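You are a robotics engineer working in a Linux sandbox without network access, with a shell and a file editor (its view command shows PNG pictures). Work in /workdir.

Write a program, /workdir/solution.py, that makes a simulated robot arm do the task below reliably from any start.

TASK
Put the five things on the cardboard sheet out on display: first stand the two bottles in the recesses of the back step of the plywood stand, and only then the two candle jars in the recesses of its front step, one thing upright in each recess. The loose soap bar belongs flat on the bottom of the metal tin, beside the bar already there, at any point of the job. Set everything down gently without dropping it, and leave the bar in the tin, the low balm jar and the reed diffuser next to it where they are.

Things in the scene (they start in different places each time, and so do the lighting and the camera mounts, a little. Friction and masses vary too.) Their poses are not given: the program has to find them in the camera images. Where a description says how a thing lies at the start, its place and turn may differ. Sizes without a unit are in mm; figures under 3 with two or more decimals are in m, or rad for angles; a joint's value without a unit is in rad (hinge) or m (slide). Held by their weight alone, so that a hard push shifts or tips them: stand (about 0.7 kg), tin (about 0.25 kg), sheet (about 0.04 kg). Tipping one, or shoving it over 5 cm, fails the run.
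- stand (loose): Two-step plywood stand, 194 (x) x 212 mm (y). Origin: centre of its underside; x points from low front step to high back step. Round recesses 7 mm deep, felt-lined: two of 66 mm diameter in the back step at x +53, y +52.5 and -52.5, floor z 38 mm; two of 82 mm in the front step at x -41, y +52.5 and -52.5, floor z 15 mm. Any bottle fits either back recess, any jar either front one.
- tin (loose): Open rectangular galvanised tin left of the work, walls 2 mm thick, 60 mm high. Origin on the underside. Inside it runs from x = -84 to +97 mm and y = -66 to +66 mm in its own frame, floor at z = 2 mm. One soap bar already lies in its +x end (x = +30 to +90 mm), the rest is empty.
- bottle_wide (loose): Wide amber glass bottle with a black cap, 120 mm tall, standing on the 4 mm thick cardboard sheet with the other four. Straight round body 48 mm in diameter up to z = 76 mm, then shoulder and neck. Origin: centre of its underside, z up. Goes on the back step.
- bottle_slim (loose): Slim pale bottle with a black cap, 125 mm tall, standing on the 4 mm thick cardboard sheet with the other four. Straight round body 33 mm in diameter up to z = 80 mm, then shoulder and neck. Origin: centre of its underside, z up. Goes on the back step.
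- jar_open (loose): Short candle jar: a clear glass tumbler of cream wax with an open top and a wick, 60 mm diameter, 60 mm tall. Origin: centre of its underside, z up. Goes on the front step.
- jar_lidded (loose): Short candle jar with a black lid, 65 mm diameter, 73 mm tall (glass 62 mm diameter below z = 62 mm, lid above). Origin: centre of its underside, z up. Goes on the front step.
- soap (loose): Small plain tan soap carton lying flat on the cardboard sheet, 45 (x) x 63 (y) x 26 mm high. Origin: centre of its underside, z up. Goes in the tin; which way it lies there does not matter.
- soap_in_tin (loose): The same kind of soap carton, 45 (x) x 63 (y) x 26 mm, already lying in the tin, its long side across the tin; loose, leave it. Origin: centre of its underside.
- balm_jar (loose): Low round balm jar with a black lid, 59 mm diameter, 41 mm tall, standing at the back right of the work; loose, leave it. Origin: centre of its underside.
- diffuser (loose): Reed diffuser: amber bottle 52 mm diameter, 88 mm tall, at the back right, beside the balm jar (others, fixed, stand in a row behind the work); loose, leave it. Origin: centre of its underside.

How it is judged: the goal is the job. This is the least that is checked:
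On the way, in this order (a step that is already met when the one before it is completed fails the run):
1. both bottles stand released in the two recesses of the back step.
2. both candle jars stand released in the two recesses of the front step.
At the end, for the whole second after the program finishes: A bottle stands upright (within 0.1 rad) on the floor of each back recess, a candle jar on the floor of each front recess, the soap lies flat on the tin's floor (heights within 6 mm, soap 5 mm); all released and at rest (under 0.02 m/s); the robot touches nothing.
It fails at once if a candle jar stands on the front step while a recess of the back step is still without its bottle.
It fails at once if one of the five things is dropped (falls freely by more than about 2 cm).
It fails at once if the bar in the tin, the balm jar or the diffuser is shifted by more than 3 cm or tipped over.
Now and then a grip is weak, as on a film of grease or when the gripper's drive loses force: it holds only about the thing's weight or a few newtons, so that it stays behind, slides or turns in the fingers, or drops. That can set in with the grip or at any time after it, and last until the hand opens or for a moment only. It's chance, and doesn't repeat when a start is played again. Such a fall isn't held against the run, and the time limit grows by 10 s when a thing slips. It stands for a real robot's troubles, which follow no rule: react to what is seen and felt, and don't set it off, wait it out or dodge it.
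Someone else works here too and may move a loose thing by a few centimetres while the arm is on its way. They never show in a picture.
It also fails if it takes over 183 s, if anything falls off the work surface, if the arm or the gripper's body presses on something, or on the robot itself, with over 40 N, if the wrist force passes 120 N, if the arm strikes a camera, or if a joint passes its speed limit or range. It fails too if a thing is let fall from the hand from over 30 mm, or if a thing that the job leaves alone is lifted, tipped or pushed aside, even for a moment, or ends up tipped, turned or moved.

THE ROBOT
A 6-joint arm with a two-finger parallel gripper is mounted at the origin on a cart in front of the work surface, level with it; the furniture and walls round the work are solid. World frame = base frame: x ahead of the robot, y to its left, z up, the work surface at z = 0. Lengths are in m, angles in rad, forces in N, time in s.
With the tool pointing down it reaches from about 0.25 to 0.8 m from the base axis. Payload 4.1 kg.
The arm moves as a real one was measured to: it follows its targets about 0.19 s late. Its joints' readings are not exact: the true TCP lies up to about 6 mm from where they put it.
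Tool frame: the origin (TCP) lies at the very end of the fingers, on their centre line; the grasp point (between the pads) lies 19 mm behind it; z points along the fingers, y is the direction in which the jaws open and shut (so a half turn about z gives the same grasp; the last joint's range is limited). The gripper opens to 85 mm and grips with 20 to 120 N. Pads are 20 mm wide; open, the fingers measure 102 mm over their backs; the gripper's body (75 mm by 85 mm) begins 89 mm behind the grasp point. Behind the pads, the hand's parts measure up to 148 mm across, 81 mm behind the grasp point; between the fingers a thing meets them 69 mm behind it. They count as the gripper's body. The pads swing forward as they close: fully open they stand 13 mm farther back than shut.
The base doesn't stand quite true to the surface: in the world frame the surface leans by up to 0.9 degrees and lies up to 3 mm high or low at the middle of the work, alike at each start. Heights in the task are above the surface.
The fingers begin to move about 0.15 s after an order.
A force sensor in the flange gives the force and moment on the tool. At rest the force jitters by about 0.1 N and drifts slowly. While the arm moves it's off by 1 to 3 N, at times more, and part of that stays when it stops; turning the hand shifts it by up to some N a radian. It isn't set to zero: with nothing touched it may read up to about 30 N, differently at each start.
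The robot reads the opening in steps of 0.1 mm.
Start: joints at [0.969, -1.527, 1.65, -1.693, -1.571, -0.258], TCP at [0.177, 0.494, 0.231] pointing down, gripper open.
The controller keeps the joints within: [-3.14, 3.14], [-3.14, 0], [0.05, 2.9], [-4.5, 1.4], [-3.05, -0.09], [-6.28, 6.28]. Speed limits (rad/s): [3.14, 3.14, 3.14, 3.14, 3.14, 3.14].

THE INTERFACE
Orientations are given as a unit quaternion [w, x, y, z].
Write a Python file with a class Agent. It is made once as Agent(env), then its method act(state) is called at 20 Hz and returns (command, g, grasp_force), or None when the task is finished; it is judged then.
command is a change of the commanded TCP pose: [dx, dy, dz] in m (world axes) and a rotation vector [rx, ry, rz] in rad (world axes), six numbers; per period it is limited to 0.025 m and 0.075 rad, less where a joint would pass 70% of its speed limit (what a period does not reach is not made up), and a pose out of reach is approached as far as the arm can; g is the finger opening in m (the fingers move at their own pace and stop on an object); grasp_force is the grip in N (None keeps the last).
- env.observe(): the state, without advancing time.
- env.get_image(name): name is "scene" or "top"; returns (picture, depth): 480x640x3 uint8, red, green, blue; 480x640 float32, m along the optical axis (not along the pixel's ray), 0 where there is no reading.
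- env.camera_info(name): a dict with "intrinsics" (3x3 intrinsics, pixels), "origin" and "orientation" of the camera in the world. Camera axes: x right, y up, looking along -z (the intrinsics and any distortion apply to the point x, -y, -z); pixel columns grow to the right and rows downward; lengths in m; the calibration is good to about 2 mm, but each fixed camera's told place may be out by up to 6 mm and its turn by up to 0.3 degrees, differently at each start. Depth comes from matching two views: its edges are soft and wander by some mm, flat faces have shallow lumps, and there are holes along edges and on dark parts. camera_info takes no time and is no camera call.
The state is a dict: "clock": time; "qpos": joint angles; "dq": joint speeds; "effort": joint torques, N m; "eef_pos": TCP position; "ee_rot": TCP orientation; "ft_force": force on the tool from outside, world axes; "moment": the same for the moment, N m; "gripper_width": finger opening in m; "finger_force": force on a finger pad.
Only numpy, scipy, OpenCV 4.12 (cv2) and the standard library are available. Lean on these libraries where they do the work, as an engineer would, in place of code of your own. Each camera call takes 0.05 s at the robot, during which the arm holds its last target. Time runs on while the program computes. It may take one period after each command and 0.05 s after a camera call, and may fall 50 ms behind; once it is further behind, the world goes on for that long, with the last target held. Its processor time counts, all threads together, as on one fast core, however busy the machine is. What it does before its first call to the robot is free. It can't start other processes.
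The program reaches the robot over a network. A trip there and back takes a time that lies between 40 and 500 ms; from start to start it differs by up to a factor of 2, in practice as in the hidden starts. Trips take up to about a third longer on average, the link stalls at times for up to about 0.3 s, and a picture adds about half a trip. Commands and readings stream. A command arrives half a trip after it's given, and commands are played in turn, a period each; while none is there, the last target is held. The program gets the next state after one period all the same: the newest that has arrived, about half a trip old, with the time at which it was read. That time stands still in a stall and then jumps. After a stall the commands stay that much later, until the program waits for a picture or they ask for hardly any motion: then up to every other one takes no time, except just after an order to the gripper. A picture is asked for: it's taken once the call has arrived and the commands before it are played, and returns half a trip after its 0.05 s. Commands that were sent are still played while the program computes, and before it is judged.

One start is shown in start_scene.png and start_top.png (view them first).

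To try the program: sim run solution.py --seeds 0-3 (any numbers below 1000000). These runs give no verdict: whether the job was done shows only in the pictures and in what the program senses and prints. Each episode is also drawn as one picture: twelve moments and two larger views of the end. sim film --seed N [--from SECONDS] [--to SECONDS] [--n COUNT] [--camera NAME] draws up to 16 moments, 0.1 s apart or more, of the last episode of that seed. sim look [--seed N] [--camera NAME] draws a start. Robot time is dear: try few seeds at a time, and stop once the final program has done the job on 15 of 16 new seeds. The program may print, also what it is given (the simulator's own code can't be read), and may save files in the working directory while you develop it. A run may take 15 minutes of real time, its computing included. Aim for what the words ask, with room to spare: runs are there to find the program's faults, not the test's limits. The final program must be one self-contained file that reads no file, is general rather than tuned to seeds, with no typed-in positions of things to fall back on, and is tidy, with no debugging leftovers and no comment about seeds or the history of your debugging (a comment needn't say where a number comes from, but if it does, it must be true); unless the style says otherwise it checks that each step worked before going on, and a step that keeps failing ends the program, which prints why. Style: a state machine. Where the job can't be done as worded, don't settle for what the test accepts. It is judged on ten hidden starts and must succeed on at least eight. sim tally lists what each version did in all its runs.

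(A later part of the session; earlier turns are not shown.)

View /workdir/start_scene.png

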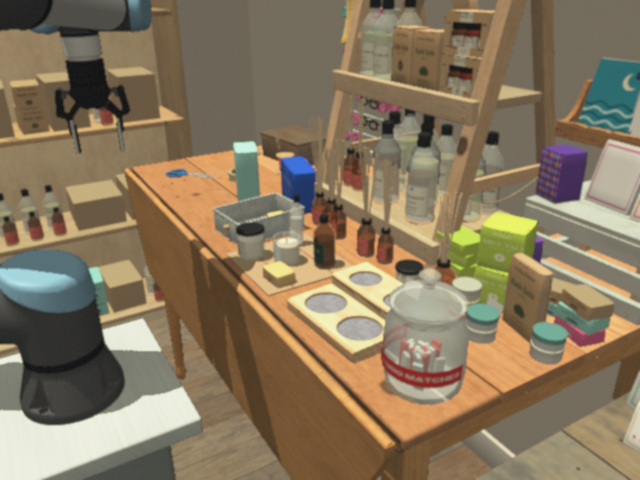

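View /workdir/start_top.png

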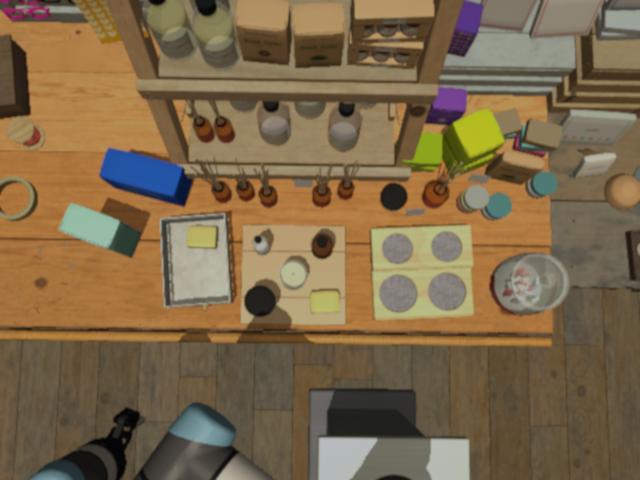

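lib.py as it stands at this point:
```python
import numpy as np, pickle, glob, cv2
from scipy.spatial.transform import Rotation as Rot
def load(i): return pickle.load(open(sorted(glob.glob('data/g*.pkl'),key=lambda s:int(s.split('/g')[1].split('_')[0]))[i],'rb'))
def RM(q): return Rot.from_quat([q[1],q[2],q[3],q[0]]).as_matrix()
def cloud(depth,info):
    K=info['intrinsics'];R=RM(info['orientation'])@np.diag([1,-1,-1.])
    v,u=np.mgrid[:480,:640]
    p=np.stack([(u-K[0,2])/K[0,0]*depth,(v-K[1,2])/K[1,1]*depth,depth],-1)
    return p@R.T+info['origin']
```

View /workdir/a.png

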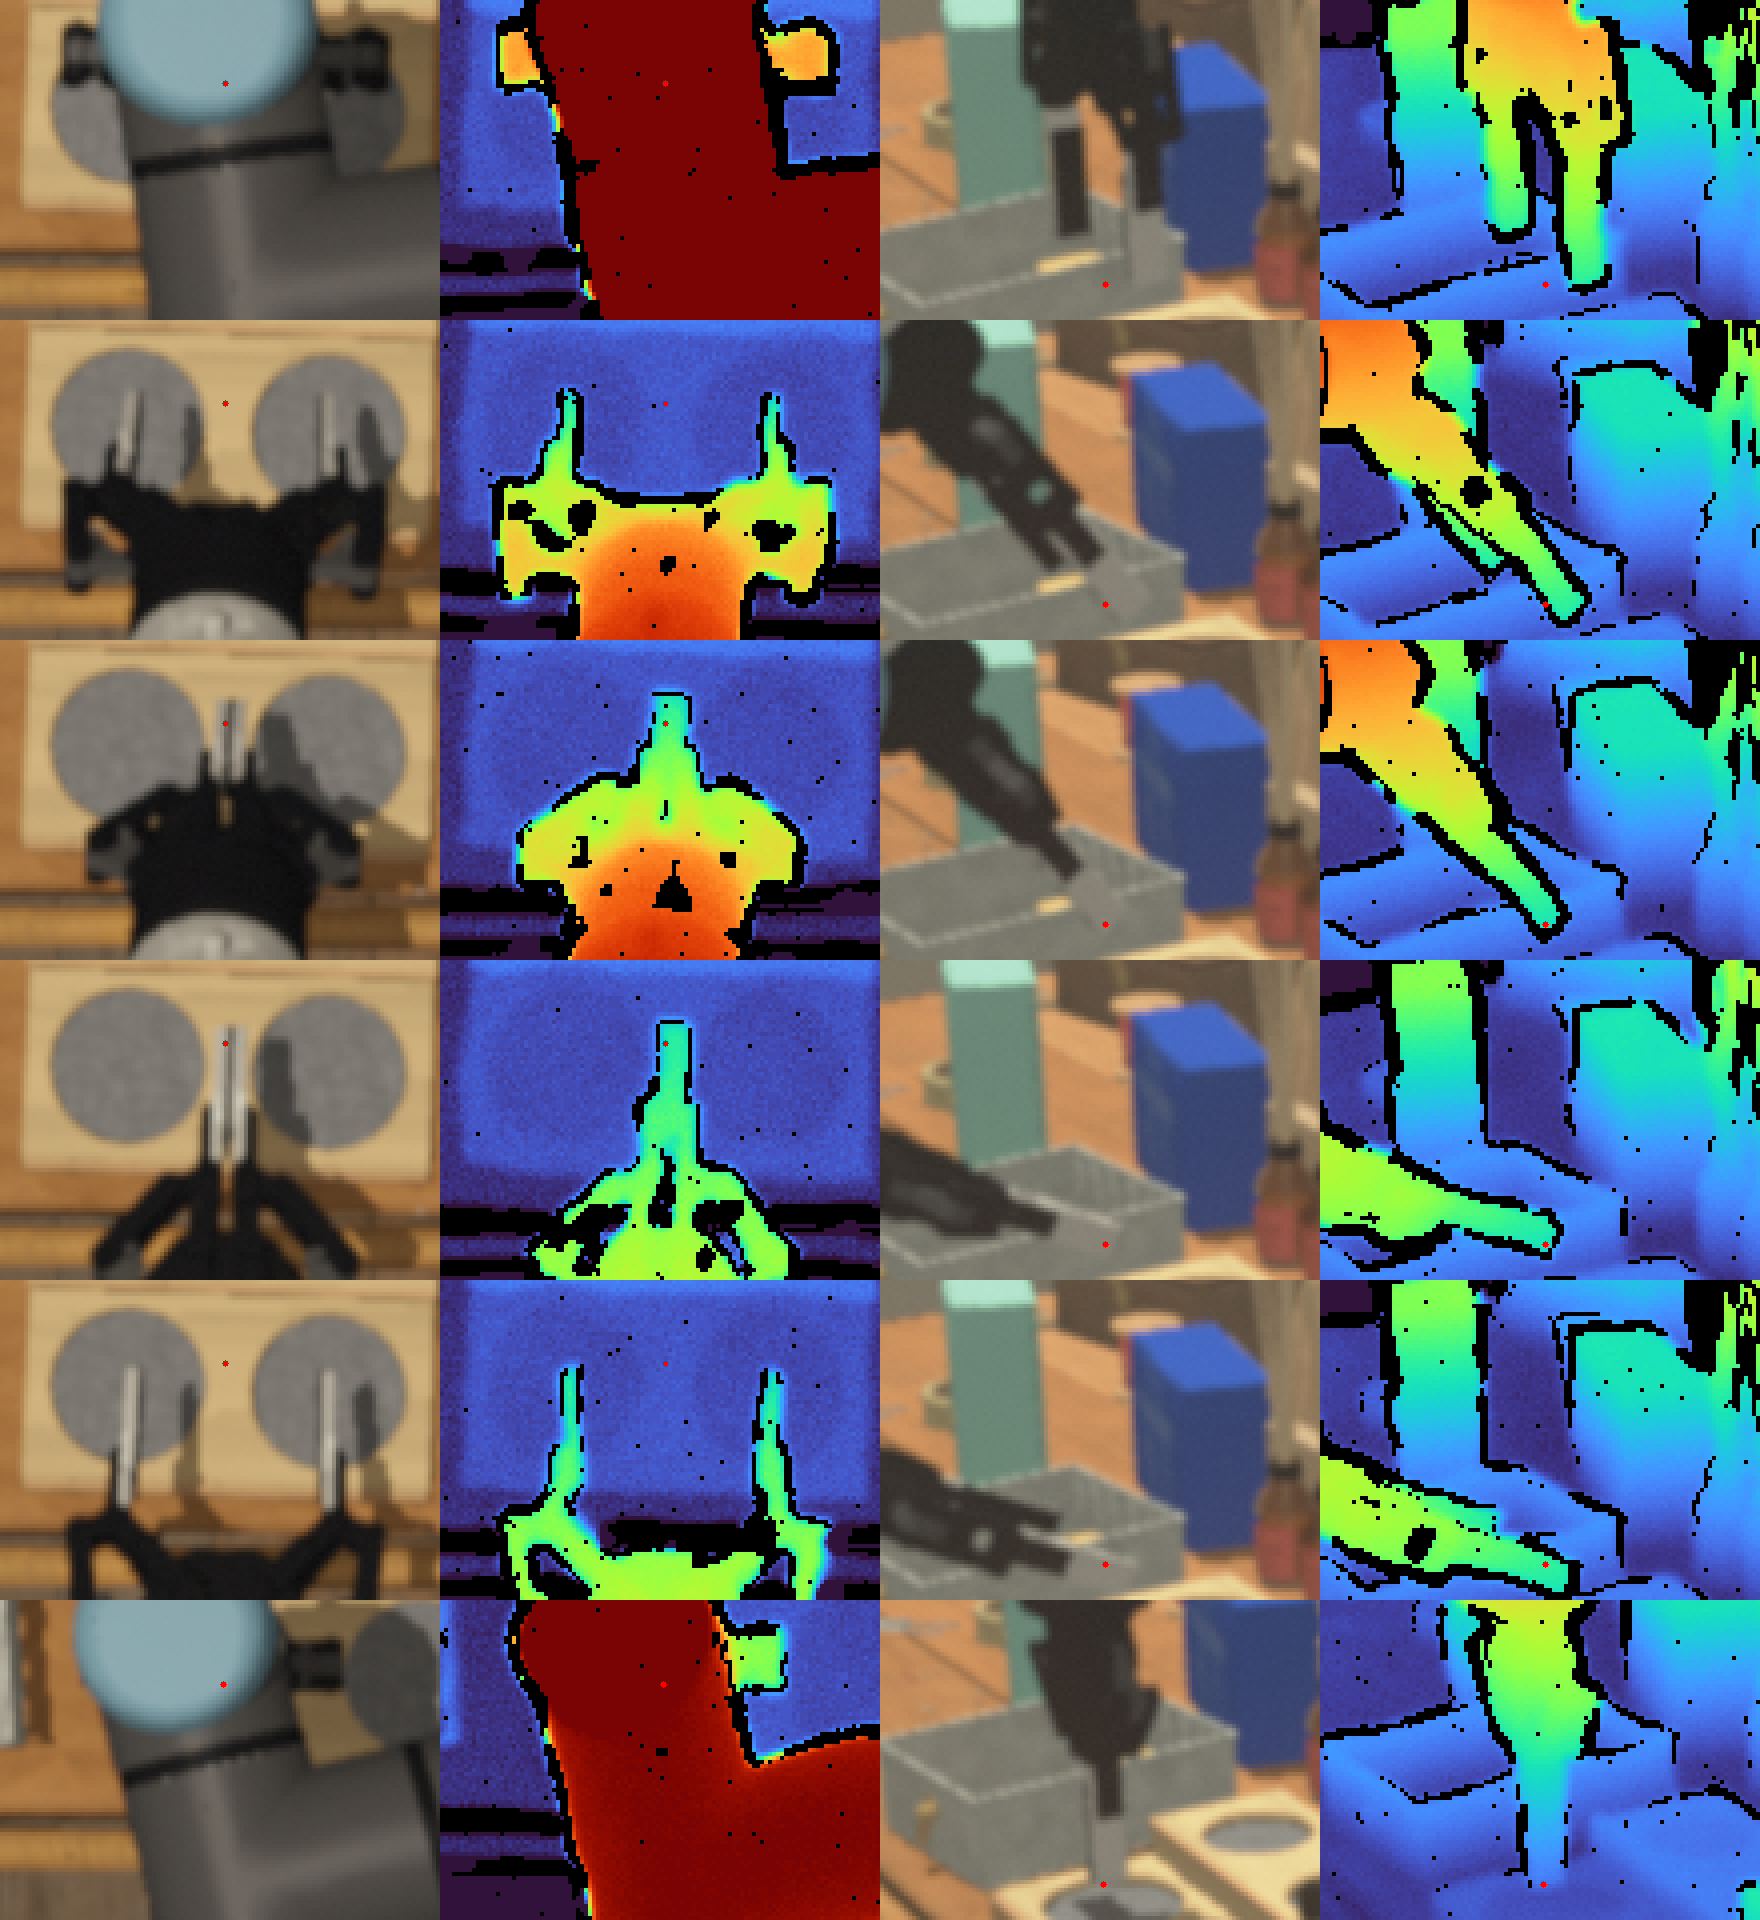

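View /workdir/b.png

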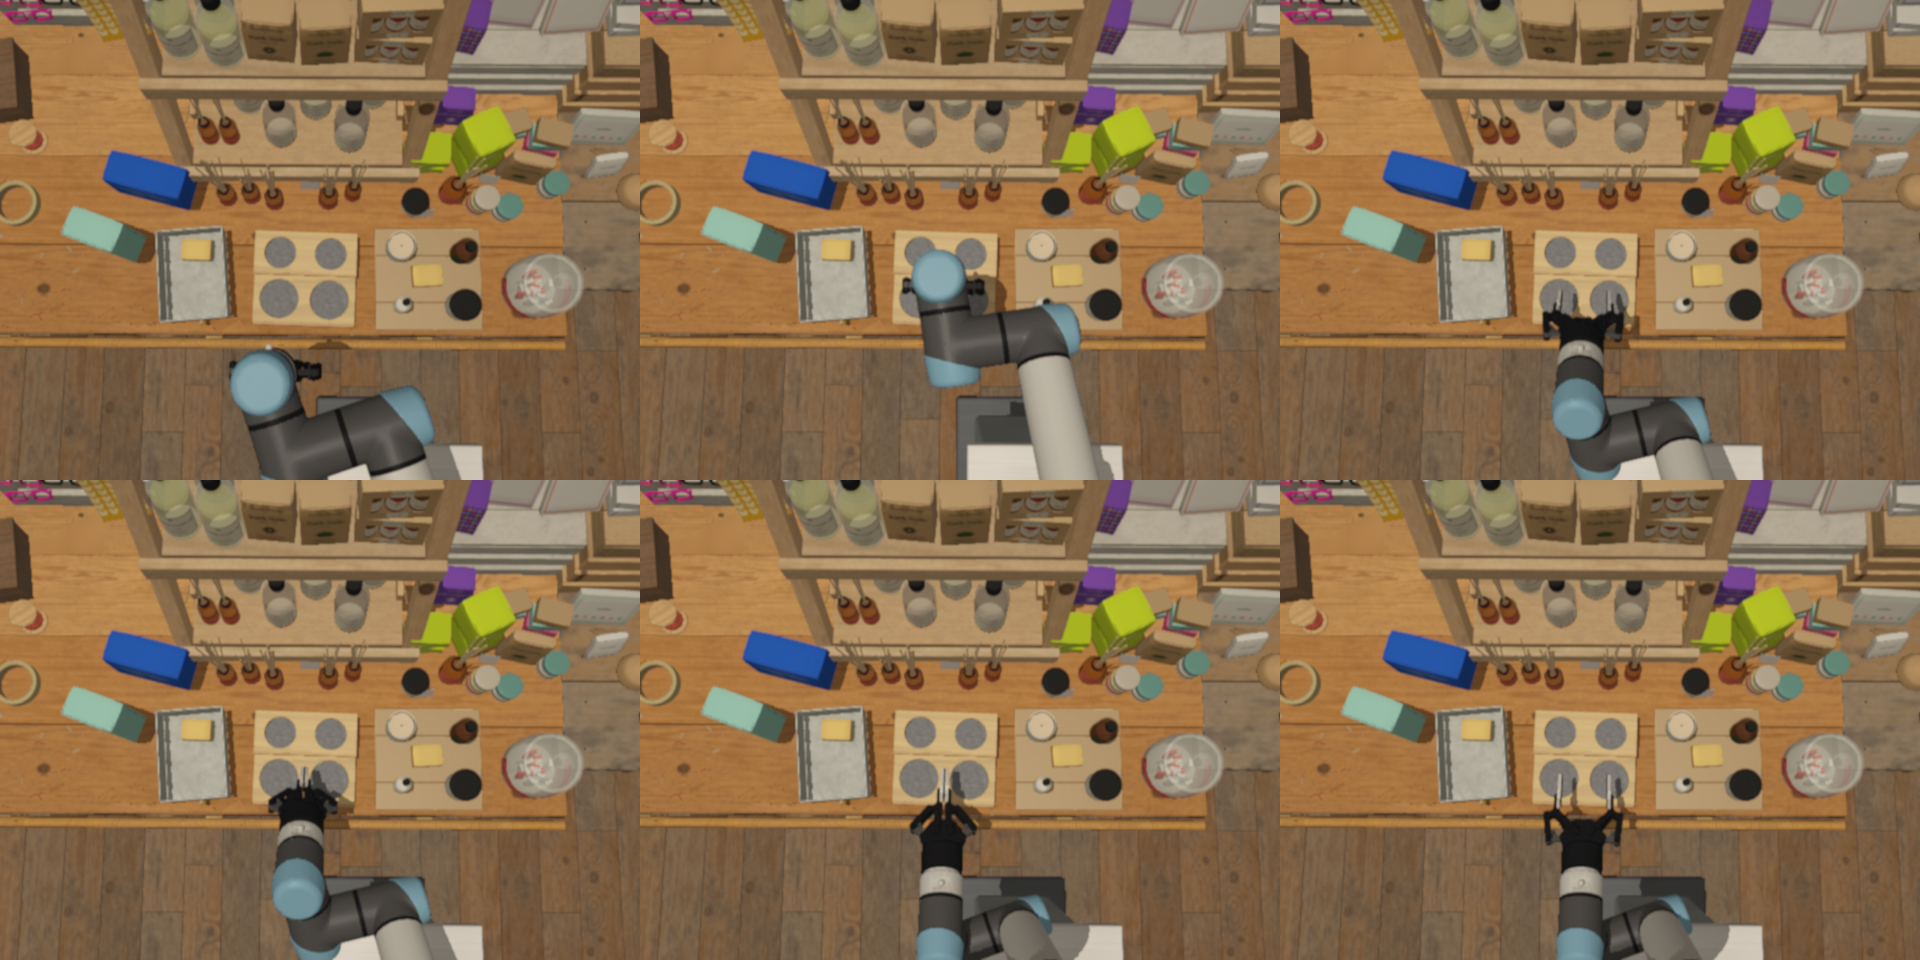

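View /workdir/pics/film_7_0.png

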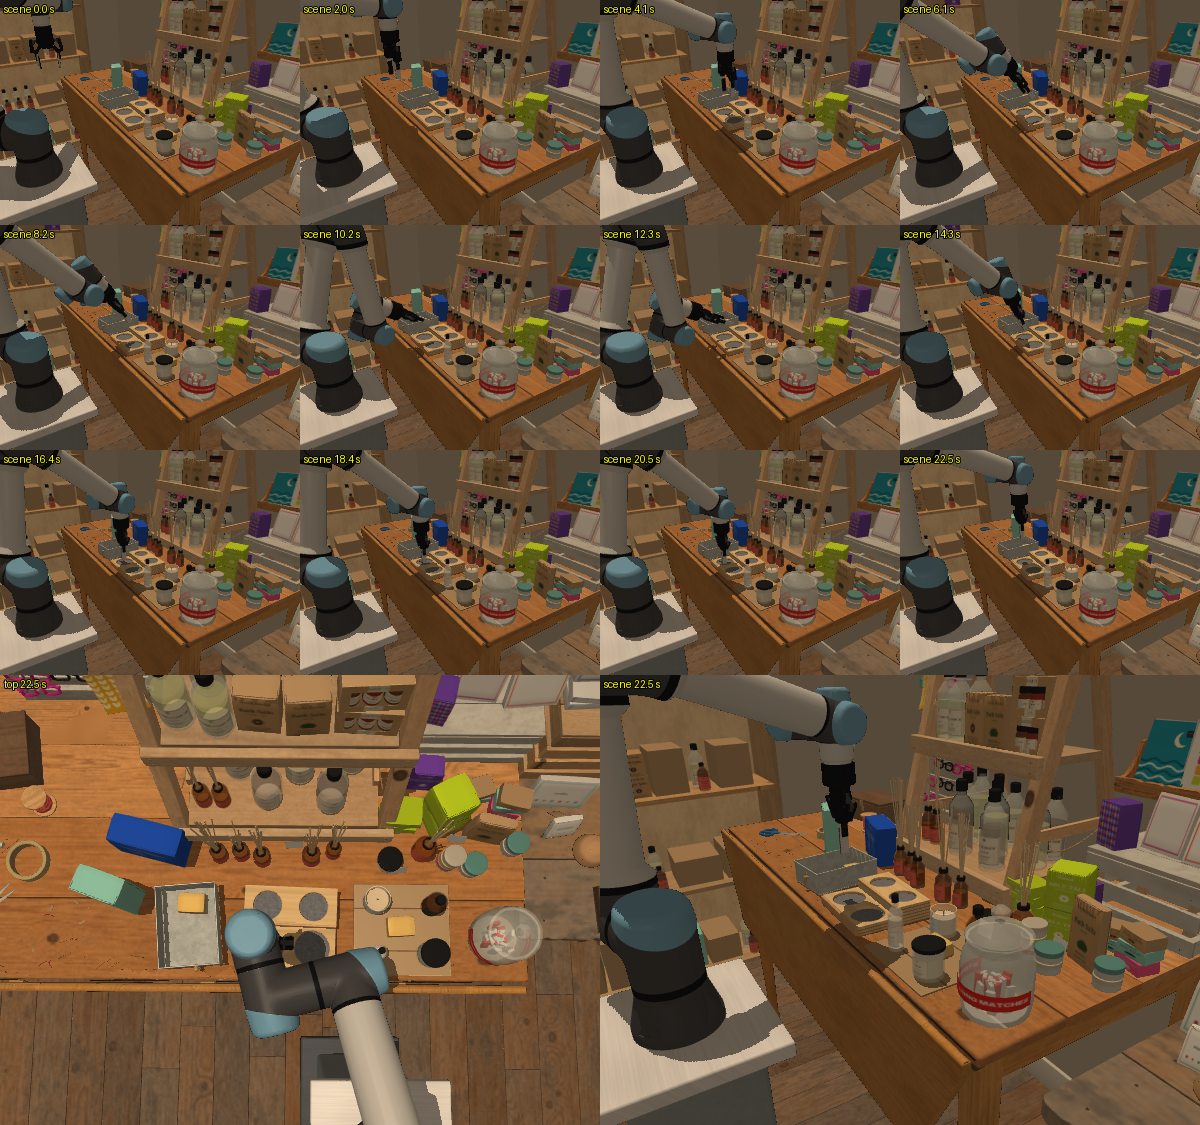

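```bash
cd /workdir; cat > exp2.py <<'E'
import numpy as np, pickle, cv2
from scipy.spatial.transform import Rotation as Rot
def R(q): return Rot.from_quat([q[1],q[2],q[3],q[0]])
def ori(yaw,tilt=0):
    return Rot.from_euler('z',yaw)*Rot.from_matrix(np.diag([1.,-1,-1]))
def aim(p,cam,yaw):
    z=p-cam;z/=np.linalg.norm(z);x=np.array([np.cos(yaw),np.sin(yaw),0]);x-=z*(x@z);x/=np.linalg.norm(x)
    return Rot.from_matrix(np.c_[x,np.cross(z,x),z])
class Agent:
    def __init__(s, env):
        s.env=env; s.gen=None; s.g=.085; s.log=[]; s.shots=[]
    def act(s, st):
        s.st=st
        if s.gen is None:
            s.p=st['eef_pos'].copy(); s.r=R(st['ee_rot']); s.gen=s.run()
        c=next(s.gen,None)
        s.log.append((dict(st),s.p.copy(),s.g))
        if c is None:
            pickle.dump((s.log,s.shots,s.touch),open('data/exp2_%d.pkl'%(s.env.camera_info('top')['origin'][0]*1e6),'wb')); return None
        return c,s.g,40
    def move(s,p,r,v=.3,w=1.):
        p0,r0=s.p.copy(),s.r; rv=(r*r0.inv()).as_rotvec(); p=np.array(p)
        n=int(max(np.linalg.norm(p-p0)/v,np.linalg.norm(rv)/w,.2)*1.5*20)+1
        f0=0
        for i in range(1,n+1):
            t=i/n;f=t*t*(3-2*t)
            s.p=p0+(p-p0)*f
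            yield np.r_[(p-p0)*(f-f0),rv*(f-f0)]; f0=f
        s.r=r
    def wait(s,n):
        for i in range(n): yield np.zeros(6)
    def shot(s,n=8):
        yield from s.wait(n)
        d={c:s.env.get_image(c) for c in('top','scene')}
        d.update({c+'_info':s.env.camera_info(c) for c in('top','scene')}); d['st']=s.env.observe(); s.shots.append(d)
    def run(s):
        yield from s.shot(0)
        cam=s.env.camera_info('top')['origin']
        for y in (.3,.15,0):
            p=np.array([.48,y,.17]); yield from s.move(p,aim(p,cam,np.arctan2(y,.48)-.27))
            yield from s.shot()
        s.g=0
        yield from s.move([.44,.44,.17],ori(0))
        yield from s.move([.47,.44,.03],ori(0))
        yield from s.shot(10)
        f0=s.st['ft_force'][2]
        while s.st['ft_force'][2]-f0<2.5 and s.p[2]>-.015:
            dz=max(-.0004,s.st['eef_pos'][2]-.002-s.p[2])
            s.p[2]+=dz; yield np.array([0,0,dz,0,0,0])
        s.touch=s.st['eef_pos'].copy(); print(s.touch,s.st['ft_force'][2]-f0)
        dz=s.touch[2]+.003-s.p[2];s.p[2]+=dz; yield np.array([0,0,dz,0,0,0])
        yield from s.move([.47,.44,.1],ori(0))
E
sim run exp2.py --seeds 0-5
cat > v5.py <<'E'
from lib import *
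rows=[]
for f in sorted(glob.glob('data/exp2_*')):
    log,shots,t=pickle.load(open(f,'rb'));r=[]
    for s in shots[1:4]:
        info=s['top_info'];K=info['intrinsics'];R=RM(info['orientation'])@np.diag([1,-1,-1.])
        Rh=RM(s['st']['ee_rot']);g=np.mgrid[.06:-.06:-.0004,-.11:.11:.0004]
        P=np.stack([g[0],g[1],0*g[0]-.085],-1)@Rh.T+s['st']['eef_pos']
        c=(P-info['origin'])@R@K.T;uv=(c[...,:2]/c[...,2:]).astype(np.float32)
        a=cv2.remap(s['top'][0][...,::-1].copy(),uv,None,cv2.INTER_LINEAR)
        a=(255*(a/255.)**.7).astype(np.uint8)
        cv2.line(a,(0,150),(600,150),(0,0,255));[cv2.line(a,(275+k,0),(275+k,300),(0,0,255)) for k in(-185,0,185)]
        r.append(a)
    rows.append(np.hstack(r))
cv2.imwrite('a.png',np.vstack(rows))
E
python3 v5.py
```

View /workdir/a.png

```text
seed 0: ran (17.32 s)
  peaks (forces smoothed over 0.04 s; joint_speed as a share of its limit): {'wrist_N': 12.9, 'joint_speed': 0.18}
  printed:
    [0.46999834 0.44001182 0.00946654] 3.0906879571744703
seed 1: ran (16.49 s)
  peaks (forces smoothed over 0.04 s; joint_speed as a share of its limit): {'wrist_N': 14.59, 'joint_speed': 0.19}
  printed:
    [0.47005864 0.44007017 0.00939389] 6.415896425251891
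seed 2: ran (16.35 s)
  peaks (forces smoothed over 0.04 s; joint_speed as a share of its limit): {'wrist_N': 14.33, 'joint_speed': 0.19}; upsets: ['stand was moved 19 mm at 5.5 s']
  printed:
    [0.47002462 0.440032   0.00942627] 4.9337733694050385
seed 3: ran (16.24 s)
  peaks (forces smoothed over 0.04 s; joint_speed as a share of its limit): {'wrist_N': 13.54, 'joint_speed': 0.19}; upsets: ['stand was moved 25 mm at 1.6 s']
  printed:
    [0.47001991 0.44002484 0.00943685] 4.353847660838288
seed 4: ran (17.76 s)
  peaks (forces smoothed over 0.04 s; joint_speed as a share of its limit): {'wrist_N': 15.05, 'joint_speed': 0.19}
  printed:
    [0.47001757 0.44001892 0.00945863] 3.58492633172869
seed 5: ran (16.48 s)
  peaks (forces smoothed over 0.04 s; joint_speed as a share of its limit): {'wrist_N': 14.1, 'joint_speed': 0.18}
  printed:
    [0.47001355 0.440021   0.00944836] 4.404688377380509
seed 0 drawn, picture: /workdir/pics/film_13_0.png
seed 1 drawn, picture: /workdir/pics/film_13_1.png
seed 2 drawn, picture: /workdir/pics/film_13_2.png
seed 3 drawn, picture: /workdir/pics/film_13_3.png
seed 4 drawn, picture: /workdir/pics/film_13_4.png
seed 5 drawn, picture: /workdir/pics/film_13_5.png
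6 run
```

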